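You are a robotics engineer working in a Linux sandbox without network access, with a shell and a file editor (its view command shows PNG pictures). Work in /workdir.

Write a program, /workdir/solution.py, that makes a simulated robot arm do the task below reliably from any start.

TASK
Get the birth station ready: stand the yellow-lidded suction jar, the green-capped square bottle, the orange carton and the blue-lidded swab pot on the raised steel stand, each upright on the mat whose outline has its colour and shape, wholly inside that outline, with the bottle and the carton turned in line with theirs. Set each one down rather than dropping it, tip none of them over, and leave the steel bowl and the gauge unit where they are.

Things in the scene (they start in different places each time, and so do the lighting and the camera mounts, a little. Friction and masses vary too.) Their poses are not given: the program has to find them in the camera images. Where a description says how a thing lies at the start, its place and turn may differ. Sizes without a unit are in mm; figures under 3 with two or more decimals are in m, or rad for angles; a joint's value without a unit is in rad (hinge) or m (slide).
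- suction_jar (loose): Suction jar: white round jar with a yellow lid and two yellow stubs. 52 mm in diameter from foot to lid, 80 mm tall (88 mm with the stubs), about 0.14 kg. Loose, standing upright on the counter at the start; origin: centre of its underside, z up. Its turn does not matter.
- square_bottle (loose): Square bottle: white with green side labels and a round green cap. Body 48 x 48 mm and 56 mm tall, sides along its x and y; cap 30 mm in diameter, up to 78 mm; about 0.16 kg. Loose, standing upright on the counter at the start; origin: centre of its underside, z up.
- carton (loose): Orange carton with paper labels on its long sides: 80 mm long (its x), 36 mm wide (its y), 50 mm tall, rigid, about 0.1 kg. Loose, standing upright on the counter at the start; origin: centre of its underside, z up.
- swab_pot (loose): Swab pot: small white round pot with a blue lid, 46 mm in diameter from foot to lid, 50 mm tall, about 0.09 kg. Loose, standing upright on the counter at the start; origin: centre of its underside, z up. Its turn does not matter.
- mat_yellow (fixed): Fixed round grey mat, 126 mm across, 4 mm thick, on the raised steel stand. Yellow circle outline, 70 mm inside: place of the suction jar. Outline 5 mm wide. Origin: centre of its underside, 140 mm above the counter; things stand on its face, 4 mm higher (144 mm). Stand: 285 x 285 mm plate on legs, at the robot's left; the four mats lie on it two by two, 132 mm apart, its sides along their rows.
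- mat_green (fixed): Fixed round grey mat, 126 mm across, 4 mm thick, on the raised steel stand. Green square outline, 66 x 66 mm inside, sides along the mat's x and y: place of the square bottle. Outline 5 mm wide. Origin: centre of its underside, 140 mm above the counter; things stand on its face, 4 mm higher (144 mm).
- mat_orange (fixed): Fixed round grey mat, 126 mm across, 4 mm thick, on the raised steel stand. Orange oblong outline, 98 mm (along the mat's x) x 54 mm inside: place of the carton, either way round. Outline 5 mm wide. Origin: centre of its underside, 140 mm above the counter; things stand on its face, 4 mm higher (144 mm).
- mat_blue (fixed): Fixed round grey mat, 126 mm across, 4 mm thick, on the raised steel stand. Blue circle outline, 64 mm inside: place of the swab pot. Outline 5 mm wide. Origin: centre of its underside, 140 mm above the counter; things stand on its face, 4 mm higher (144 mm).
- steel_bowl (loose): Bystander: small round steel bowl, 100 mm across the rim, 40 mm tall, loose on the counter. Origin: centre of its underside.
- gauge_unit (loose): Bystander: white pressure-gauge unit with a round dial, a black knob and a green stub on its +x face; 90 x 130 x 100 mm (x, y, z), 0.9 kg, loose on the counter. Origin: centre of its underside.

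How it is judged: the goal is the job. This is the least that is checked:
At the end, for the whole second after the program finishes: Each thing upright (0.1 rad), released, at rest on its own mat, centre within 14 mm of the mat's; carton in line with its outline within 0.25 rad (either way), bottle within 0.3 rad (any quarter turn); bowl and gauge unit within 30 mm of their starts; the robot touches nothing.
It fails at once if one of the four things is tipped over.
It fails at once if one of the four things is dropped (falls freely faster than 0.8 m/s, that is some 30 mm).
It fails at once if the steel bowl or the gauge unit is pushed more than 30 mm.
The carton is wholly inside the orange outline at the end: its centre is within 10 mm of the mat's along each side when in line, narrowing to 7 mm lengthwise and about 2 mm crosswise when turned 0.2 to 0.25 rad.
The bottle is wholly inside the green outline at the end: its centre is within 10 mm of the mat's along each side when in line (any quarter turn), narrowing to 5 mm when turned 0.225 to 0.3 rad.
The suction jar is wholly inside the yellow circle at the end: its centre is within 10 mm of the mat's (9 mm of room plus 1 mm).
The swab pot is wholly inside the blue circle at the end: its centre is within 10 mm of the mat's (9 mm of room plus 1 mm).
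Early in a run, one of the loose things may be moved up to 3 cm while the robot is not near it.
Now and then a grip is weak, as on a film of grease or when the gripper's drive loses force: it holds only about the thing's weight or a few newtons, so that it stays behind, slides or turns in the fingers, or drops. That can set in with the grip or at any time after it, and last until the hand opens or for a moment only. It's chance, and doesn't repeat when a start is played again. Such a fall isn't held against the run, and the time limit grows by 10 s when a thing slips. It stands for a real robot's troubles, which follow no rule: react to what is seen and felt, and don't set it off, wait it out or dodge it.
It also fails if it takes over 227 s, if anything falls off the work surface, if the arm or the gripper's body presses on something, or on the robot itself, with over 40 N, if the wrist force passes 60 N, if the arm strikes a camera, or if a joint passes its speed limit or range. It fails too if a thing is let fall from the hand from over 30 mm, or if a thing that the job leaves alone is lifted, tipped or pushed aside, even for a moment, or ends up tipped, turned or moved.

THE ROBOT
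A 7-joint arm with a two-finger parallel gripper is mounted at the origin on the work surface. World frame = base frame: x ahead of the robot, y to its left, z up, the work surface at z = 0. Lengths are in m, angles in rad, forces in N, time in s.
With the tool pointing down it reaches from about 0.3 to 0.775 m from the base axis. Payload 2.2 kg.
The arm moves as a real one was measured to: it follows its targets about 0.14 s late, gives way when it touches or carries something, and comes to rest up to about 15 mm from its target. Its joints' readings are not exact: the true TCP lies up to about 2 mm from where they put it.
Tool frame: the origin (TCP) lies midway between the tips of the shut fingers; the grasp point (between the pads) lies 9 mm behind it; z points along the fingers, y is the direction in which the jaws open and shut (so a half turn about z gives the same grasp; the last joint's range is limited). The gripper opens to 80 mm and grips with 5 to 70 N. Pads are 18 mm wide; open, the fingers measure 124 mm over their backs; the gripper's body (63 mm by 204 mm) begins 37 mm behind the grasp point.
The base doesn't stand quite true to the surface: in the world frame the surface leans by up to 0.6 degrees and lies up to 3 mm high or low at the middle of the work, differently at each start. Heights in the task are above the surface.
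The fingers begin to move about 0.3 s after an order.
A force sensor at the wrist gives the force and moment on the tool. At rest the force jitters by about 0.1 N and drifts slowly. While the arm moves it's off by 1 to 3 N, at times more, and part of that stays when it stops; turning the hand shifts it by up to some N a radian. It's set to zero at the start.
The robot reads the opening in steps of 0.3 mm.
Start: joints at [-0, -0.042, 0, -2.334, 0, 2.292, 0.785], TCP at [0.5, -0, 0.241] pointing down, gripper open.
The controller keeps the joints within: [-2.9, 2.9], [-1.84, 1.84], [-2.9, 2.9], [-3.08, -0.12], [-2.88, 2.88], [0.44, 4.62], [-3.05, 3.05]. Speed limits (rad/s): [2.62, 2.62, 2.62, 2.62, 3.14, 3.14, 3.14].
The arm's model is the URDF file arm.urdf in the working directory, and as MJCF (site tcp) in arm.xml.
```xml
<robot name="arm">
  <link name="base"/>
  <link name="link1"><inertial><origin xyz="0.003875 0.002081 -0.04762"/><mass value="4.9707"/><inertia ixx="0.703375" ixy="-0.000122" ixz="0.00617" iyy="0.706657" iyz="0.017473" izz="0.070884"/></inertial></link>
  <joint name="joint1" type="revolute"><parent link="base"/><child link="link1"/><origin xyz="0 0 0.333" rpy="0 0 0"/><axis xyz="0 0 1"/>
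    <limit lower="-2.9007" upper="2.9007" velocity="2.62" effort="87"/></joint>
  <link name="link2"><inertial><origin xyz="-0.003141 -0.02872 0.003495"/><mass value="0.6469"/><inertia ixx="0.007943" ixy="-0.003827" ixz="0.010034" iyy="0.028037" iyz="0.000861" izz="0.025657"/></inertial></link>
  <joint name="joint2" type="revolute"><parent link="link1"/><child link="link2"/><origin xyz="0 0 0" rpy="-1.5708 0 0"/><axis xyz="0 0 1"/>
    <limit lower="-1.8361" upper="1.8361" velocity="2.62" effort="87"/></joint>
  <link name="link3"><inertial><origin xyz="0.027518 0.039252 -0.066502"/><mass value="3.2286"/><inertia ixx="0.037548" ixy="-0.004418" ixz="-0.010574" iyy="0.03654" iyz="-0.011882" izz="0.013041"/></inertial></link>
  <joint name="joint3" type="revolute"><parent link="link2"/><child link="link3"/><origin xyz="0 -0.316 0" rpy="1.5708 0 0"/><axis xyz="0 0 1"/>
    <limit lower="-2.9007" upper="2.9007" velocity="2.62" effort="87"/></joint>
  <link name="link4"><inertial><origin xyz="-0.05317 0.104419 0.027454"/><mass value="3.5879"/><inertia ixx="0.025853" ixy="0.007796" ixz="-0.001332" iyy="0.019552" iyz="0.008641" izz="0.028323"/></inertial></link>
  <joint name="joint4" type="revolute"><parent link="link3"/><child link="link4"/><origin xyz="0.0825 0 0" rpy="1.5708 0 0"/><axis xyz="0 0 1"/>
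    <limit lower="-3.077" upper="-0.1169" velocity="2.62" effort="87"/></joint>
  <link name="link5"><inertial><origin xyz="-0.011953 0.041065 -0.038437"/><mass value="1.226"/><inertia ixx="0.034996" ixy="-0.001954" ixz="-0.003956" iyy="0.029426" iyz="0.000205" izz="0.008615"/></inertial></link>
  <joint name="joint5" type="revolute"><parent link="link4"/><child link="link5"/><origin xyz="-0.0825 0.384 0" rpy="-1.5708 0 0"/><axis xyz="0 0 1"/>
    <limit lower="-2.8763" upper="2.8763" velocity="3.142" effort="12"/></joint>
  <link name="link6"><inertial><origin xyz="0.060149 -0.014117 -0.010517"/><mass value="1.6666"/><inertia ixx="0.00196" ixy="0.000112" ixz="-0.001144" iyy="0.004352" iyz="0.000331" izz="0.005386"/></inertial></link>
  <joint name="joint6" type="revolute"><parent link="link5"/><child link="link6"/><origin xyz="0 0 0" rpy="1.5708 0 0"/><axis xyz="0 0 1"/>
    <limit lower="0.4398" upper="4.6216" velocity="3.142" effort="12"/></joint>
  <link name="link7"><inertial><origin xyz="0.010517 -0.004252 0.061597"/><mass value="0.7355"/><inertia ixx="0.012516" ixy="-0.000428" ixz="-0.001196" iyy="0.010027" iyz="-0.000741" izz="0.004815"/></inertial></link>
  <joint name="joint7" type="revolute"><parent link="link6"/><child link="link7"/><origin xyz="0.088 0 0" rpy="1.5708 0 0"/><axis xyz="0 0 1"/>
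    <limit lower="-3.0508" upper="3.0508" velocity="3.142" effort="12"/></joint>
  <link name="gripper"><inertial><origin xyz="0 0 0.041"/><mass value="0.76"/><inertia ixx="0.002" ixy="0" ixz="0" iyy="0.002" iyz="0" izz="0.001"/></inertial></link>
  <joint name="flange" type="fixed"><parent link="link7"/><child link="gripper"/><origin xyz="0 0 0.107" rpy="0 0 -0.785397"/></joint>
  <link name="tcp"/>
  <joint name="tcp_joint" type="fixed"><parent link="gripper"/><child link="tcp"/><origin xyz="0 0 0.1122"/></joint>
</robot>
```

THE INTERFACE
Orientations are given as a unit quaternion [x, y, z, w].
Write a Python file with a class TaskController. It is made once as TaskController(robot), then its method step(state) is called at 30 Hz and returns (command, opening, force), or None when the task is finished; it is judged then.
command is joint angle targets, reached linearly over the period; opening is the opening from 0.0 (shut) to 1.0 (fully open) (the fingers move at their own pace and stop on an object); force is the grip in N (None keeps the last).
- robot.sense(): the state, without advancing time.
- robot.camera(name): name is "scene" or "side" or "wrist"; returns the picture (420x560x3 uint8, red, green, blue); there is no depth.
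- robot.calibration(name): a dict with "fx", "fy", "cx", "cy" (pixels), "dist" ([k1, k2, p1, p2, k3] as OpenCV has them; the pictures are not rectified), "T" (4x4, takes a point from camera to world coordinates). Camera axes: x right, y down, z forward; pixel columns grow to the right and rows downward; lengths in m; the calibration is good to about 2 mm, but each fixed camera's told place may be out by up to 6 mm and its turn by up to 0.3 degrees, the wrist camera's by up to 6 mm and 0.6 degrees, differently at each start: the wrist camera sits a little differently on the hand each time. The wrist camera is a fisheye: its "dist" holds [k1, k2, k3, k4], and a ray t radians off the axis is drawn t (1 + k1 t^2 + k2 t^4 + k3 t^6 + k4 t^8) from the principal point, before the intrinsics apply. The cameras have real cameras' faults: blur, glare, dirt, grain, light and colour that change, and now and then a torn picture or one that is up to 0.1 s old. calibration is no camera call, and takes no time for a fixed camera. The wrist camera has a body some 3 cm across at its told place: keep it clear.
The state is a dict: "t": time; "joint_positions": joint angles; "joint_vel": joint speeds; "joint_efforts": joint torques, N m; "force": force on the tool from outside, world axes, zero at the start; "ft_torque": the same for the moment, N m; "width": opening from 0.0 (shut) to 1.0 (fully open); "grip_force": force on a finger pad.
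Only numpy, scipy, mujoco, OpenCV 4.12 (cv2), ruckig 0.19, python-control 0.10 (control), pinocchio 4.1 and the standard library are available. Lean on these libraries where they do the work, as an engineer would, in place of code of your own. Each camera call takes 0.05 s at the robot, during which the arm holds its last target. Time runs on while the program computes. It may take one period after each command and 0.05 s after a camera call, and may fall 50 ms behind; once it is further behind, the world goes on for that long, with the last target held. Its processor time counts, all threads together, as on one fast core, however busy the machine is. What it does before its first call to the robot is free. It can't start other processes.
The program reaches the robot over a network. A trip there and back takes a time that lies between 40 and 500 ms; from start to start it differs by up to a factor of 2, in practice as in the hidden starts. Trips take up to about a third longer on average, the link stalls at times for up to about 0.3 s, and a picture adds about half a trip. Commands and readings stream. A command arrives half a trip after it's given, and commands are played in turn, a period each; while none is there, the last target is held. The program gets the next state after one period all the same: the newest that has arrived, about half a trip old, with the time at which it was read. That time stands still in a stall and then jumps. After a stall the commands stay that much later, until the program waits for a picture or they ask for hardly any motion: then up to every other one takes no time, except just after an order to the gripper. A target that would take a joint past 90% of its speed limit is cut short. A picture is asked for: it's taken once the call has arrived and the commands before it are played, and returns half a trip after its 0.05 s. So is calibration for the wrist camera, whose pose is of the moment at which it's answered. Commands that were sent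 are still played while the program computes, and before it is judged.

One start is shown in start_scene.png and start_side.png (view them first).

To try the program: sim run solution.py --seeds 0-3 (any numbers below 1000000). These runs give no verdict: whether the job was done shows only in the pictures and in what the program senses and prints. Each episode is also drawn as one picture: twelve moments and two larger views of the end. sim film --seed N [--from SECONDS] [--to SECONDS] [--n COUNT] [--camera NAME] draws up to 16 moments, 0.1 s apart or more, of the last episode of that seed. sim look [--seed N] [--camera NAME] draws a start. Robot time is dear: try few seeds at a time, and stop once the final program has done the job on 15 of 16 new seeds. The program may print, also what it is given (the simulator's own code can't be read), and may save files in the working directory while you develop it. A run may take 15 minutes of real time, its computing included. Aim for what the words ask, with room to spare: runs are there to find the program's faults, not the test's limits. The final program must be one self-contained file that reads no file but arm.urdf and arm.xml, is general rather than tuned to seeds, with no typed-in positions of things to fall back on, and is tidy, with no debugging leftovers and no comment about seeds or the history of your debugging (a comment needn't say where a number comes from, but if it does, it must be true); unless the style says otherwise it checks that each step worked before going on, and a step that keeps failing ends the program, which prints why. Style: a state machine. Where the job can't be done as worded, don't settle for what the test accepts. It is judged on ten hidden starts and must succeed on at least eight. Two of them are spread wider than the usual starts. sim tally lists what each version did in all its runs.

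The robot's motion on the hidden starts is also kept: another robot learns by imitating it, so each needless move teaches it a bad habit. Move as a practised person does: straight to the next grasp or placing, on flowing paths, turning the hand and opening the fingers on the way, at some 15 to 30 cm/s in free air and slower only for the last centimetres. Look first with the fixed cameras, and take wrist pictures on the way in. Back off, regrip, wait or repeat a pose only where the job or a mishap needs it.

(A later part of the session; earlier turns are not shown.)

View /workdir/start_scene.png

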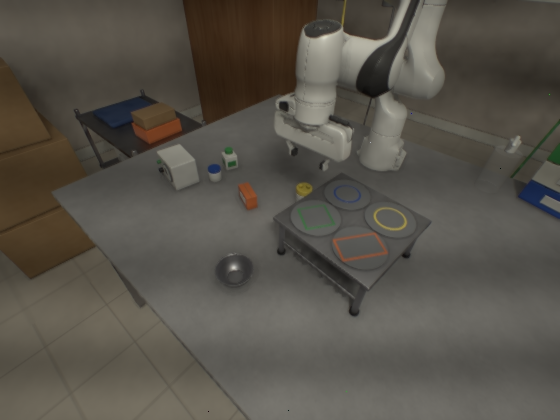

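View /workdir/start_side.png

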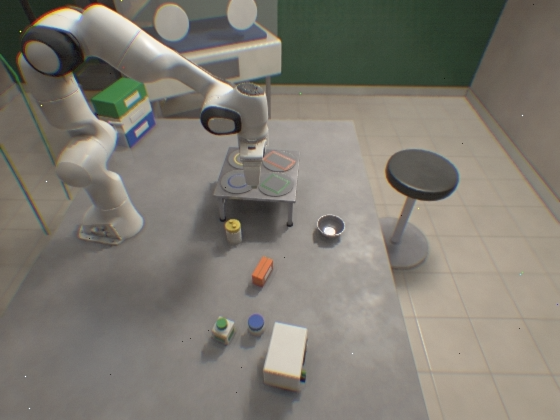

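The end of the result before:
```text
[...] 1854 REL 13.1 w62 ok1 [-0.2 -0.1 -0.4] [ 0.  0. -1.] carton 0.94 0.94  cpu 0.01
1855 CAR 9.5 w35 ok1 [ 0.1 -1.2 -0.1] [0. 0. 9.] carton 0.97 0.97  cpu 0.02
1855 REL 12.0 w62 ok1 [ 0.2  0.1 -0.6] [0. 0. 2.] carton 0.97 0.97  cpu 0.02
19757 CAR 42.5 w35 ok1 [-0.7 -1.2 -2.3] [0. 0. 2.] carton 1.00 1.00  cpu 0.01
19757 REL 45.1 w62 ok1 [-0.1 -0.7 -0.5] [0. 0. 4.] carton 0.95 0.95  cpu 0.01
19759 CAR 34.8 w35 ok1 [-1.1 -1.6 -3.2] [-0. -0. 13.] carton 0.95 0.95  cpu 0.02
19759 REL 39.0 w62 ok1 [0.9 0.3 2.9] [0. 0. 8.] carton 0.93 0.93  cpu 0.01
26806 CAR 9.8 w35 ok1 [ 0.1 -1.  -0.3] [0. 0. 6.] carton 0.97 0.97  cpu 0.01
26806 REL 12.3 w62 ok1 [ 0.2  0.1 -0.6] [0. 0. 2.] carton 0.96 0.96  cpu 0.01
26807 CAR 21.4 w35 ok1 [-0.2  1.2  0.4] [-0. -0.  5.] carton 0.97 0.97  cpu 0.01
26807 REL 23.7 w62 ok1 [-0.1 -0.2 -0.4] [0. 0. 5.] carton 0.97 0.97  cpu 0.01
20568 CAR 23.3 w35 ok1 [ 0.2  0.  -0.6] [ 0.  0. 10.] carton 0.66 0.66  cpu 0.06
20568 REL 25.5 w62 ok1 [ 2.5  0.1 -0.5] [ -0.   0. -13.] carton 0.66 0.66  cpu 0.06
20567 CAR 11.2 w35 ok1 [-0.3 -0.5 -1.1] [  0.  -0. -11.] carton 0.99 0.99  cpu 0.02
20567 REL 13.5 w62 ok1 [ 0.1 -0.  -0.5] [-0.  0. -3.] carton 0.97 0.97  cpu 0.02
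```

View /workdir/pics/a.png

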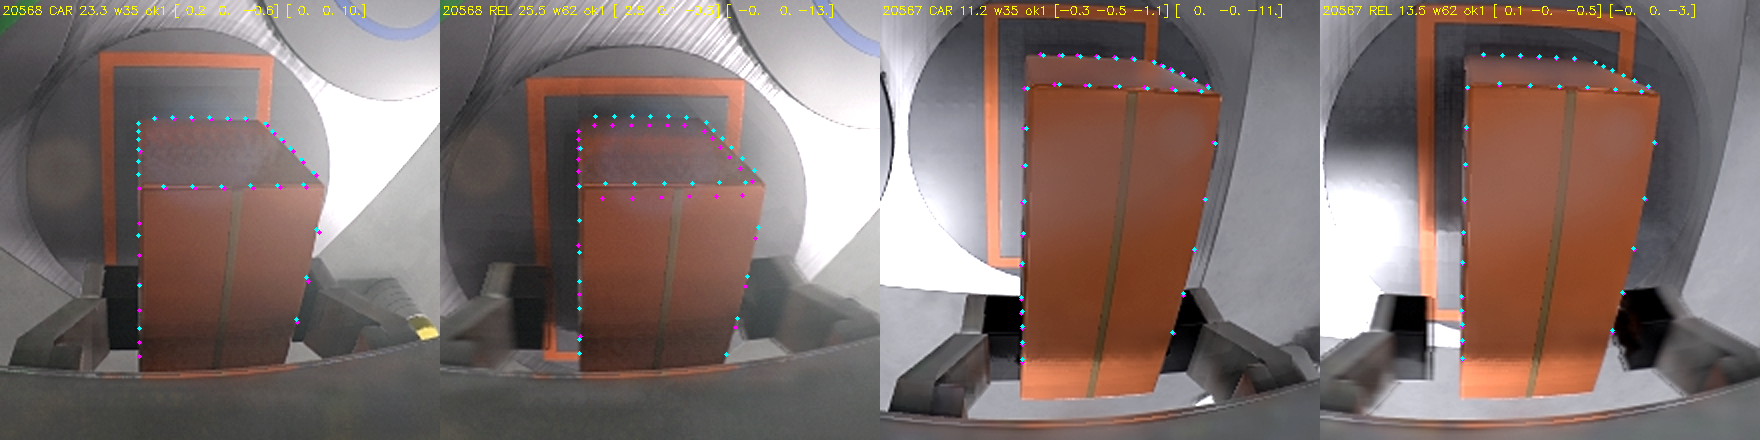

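```bash
cd /workdir && export OMP_NUM_THREADS=1 && awk 'length>100' solution.py; sim run solution.py --seeds 104-107
cat > dev/ends.py <<'EOF'
import sys,glob,cv2,numpy as np,os
ims=[]
for s in sys.argv[1:]:
    f=max(glob.glob('pics/film_*_%s.png'%s),key=os.path.getmtime); im=cv2.imread(f)[675:]
    a=im[:330,:600]; b=cv2.resize(im[70:235,780:980],None,fx=2,fy=2,interpolation=cv2.INTER_CUBIC); im=np.hstack([a,b]); cv2.putText(im,s,(120,22),0,.8,(0,255,255),2); ims.append(im)
while len(ims)%2: ims.append(ims[0]*0)
cv2.imwrite('pics/ends.png',np.vstack([np.hstack(ims[i:i+2]) for i in range(0,len(ims),2)]))
EOF
python dev/ends.py 104 105 106 107
```

View /workdir/pics/ends.png

```text
seed 104: ran (53.08 s, 0.44 s of it while the program computed)
  peaks (forces smoothed over 0.04 s; joint_speed as a share of its limit): {'wrist_N': 5.65, 'joint_speed': 0.41}
  printed:
    Done: all four stand inside their outlines (mm to spare: suction jar 7.5, square bottle 8.2, carton 8.5, swab pot 7.8).
seed 105: ran (56.38 s, 0.82 s of it while the program computed)
  peaks (forces smoothed over 0.04 s; joint_speed as a share of its limit): {'wrist_N': 5.57, 'joint_speed': 0.42}
  printed:
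    18.9 s: the grip on the suction jar is weak
    44.1 s: the grip on the square bottle is weak
    Done: all four stand inside their outlines (mm to spare: suction jar 6.1, square bottle 8.3, carton 7.6, swab pot 7.6).
seed 106: ran (55.29 s, 0.88 s of it while the program computed)
  peaks (forces smoothed over 0.04 s; joint_speed as a share of its limit): {'wrist_N': 7.16, 'joint_speed': 0.32}
  printed:
    21.8 s: the swab pot shifted in the fingers
    Done: all four stand inside their outlines (mm to spare: suction jar 7.6, square bottle 7.9, carton 7.5, swab pot 8.2).
seed 107: ran (57.64 s, 0.62 s of it while the program computed)
  peaks (forces smoothed over 0.04 s; joint_speed as a share of its limit): {'wrist_N': 5.47, 'joint_speed': 0.3}
  printed:
    Done: all four stand inside their outlines (mm to spare: suction jar 6.2, square bottle 6.5, carton 7.4, swab pot 8.1).
seed 104 drawn, picture: /workdir/pics/film_67_104.png
seed 105 drawn, picture: /workdir/pics/film_67_105.png
seed 106 drawn, picture: /workdir/pics/film_67_106.png
seed 107 drawn, picture: /workdir/pics/film_67_107.png
4 run
```

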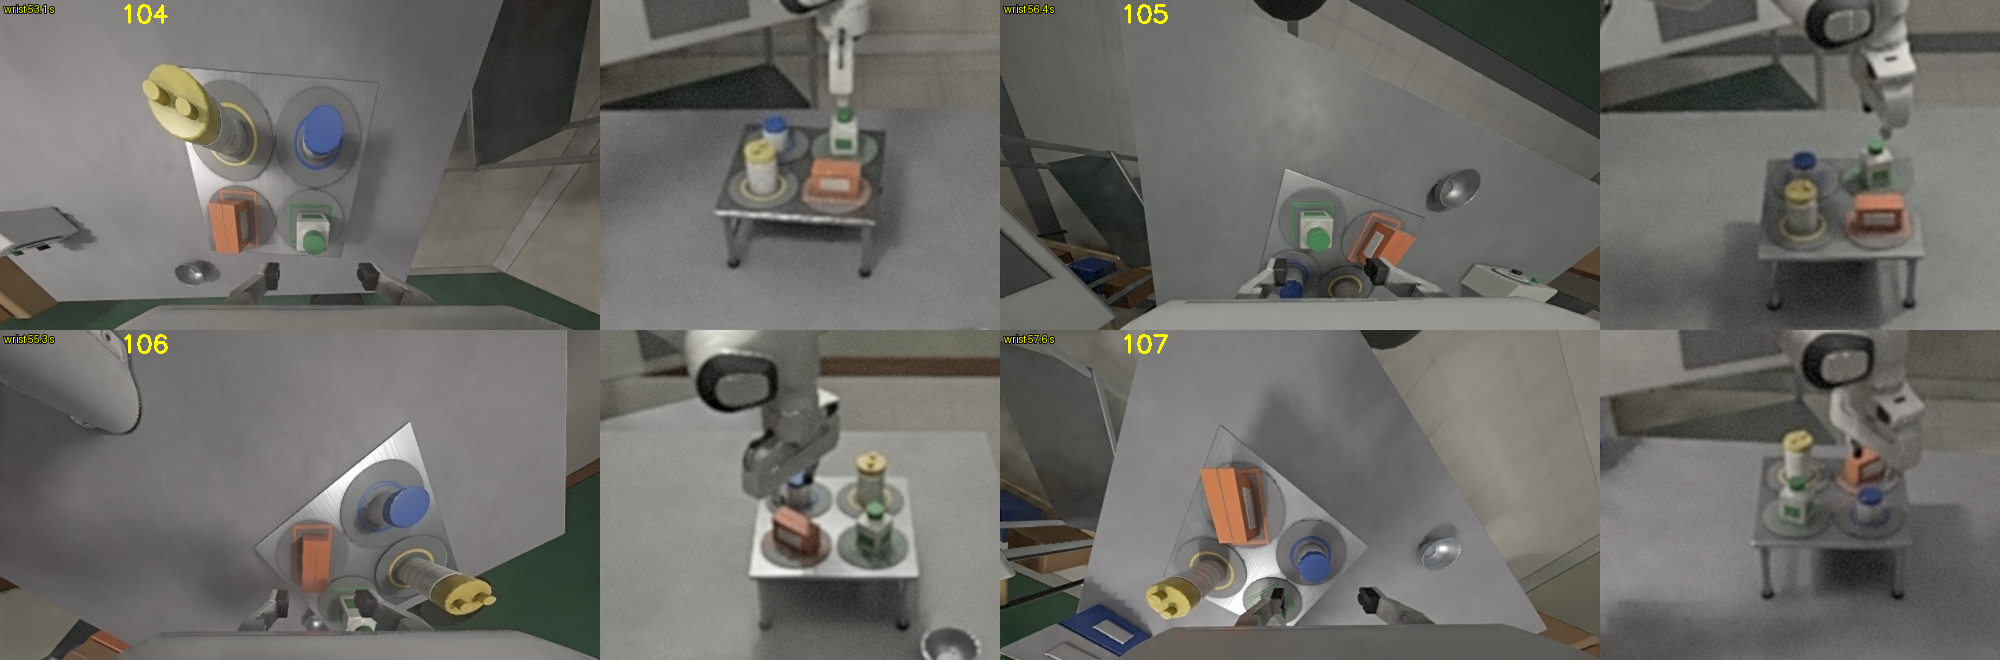

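```bash
cd /workdir && export OMP_NUM_THREADS=1 && sim film --seed 106 --from 18.5 --to 26 --n 12 --camera wrist; sim run solution.py --seeds 108-111; python dev/ends.py 108 109 110 111
```

View /workdir/pics/ends.png

```text
picture: /workdir/pics/part_1_106.png
seed 108: ran (56.41 s, 0.78 s of it while the program computed)
  peaks (forces smoothed over 0.04 s; joint_speed as a share of its limit): {'wrist_N': 5.13, 'joint_speed': 0.53}
  printed:
    Done: all four stand inside their outlines (mm to spare: suction jar 8.1, square bottle 6.4, carton 8.3, swab pot 8.2).
seed 109: ran (51.57 s, 0.84 s of it while the program computed)
  peaks (forces smoothed over 0.04 s; joint_speed as a share of its limit): {'wrist_N': 5.36, 'joint_speed': 0.33}
  printed:
    Done: all four stand inside their outlines (mm to spare: suction jar 4.2, square bottle 7.5, carton 5.7, swab pot 8.6).
seed 110: ran (54.93 s, 0.72 s of it while the program computed)
  peaks (forces smoothed over 0.04 s; joint_speed as a share of its limit): {'wrist_N': 5.85, 'joint_speed': 0.47}
  printed:
    41.9 s: the grip on the suction jar is weak
    Done: all four stand inside their outlines (mm to spare: suction jar 7.5, square bottle 8.1, carton 8.0, swab pot 8.0).
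seed 111: ran (53.66 s, 0.78 s of it while the program computed)
  peaks (forces smoothed over 0.04 s; joint_speed as a share of its limit): {'wrist_N': 6.14, 'joint_speed': 0.36}
  printed:
    30.4 s: the suction jar slipped out of the fingers
    Done: all four stand inside their outlines (mm to spare: suction jar 8.5, square bottle 7.8, carton 7.4, swab pot 8.1).
seed 108 drawn, picture: /workdir/pics/film_71_108.png
seed 109 drawn, picture: /workdir/pics/film_71_109.png
seed 110 drawn, picture: /workdir/pics/film_71_110.png
seed 111 drawn, picture: /workdir/pics/film_71_111.png
4 run
```

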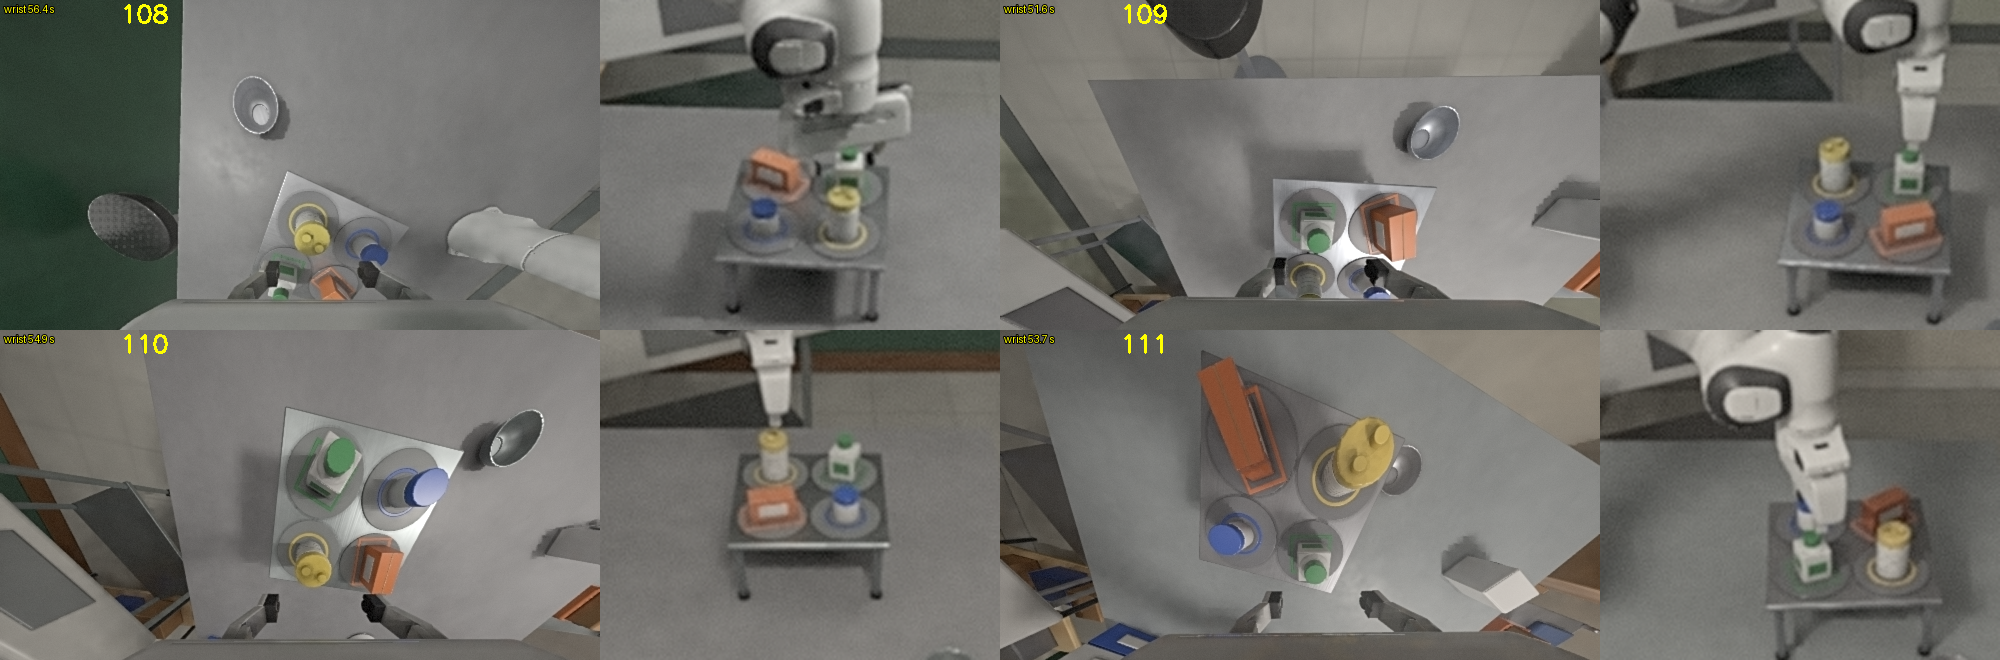

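View /workdir/pics/part_1_106.png

```bash
cd /workdir && sim film --seed 111 --from 27.5 --to 34 --n 12 --camera wrist; sim tally | tail -4
```

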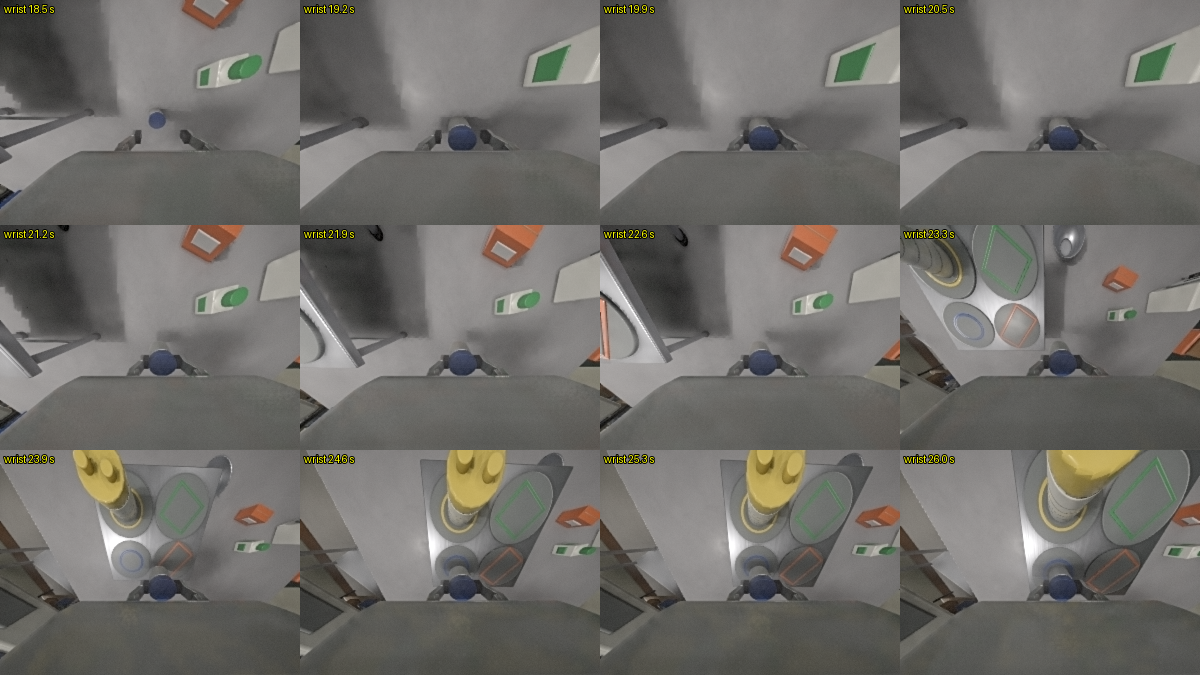

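```text
picture: /workdir/pics/part_2_111.png
version 9, dev/run.py: 4 runs, on seeds 9,13,21,33; peak wrist force 6 N, highest fall 6 mm, largest shift of a thing to be left alone 0 mm
version 10, solution.py: 4 runs, on seeds 100-103; peak wrist force 6 N, highest fall 0 mm, largest shift of a thing to be left alone 0 mm
version 11, dev/run.py: 2 runs, on seeds 100,102; peak wrist force 6 N, highest fall 0 mm, largest shift of a thing to be left alone 0 mm
version 12, solution.py as it stands: 8 runs, on seeds 104-111; peak wrist force 7 N, highest fall 0 mm, largest shift of a thing to be left alone 0 mm
```

View /workdir/pics/part_2_111.png

```bash
cd /workdir && export OMP_NUM_THREADS=1 && sim run solution.py --seeds 112-115; python dev/ends.py 112 113 114 115
```

View /workdir/pics/ends.png

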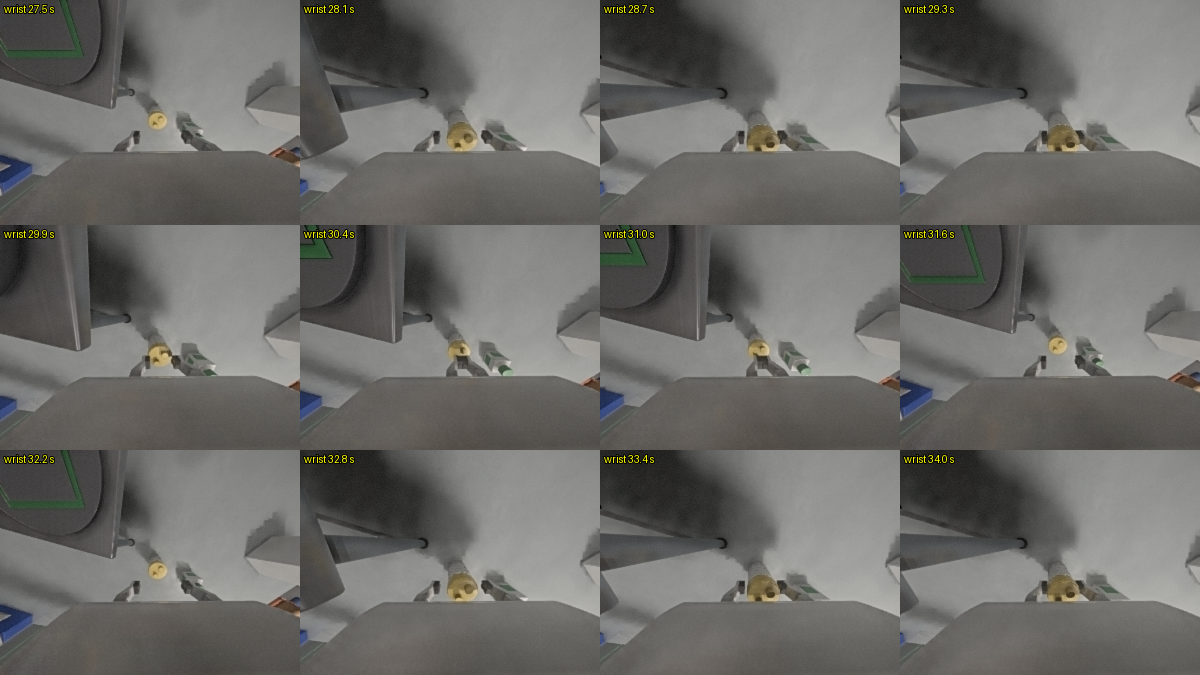

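```text
seed 112: ran (52.83 s, 0.7 s of it while the program computed)
  peaks (forces smoothed over 0.04 s; joint_speed as a share of its limit): {'wrist_N': 5.57, 'joint_speed': 0.47}
  printed:
    Done: all four stand inside their outlines (mm to spare: suction jar 7.9, square bottle 7.1, carton 6.9, swab pot 7.9).
seed 113: ran (57.08 s, 0.82 s of it while the program computed)
  peaks (forces smoothed over 0.04 s; joint_speed as a share of its limit): {'wrist_N': 4.67, 'joint_speed': 0.27}
  printed:
    Done: all four stand inside their outlines (mm to spare: suction jar 7.4, square bottle 8.0, carton 6.9, swab pot 8.9).
seed 114: ran (62.75 s, 1.76 s of it while the program computed)
  peaks (forces smoothed over 0.04 s; joint_speed as a share of its limit): {'wrist_N': 7.08, 'joint_speed': 0.29}
  printed:
    51.2 s: the square bottle is not in its place
    Done: all four stand inside their outlines (mm to spare: suction jar 7.6, square bottle 8.6, carton 7.8, swab pot 8.0).
seed 115: ran (50.53 s, 0.39 s of it while the program computed)
  peaks (forces smoothed over 0.04 s; joint_speed as a share of its limit): {'wrist_N': 6.71, 'joint_speed': 0.34}
  printed:
    Done: all four stand inside their outlines (mm to spare: suction jar 8.5, square bottle 7.6, carton 7.6, swab pot 8.4).
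seed 112 drawn, picture: /workdir/pics/film_75_112.png
seed 113 drawn, picture: /workdir/pics/film_75_113.png
seed 114 drawn, picture: /workdir/pics/film_75_114.png
seed 115 drawn, picture: /workdir/pics/film_75_115.png
4 run
```

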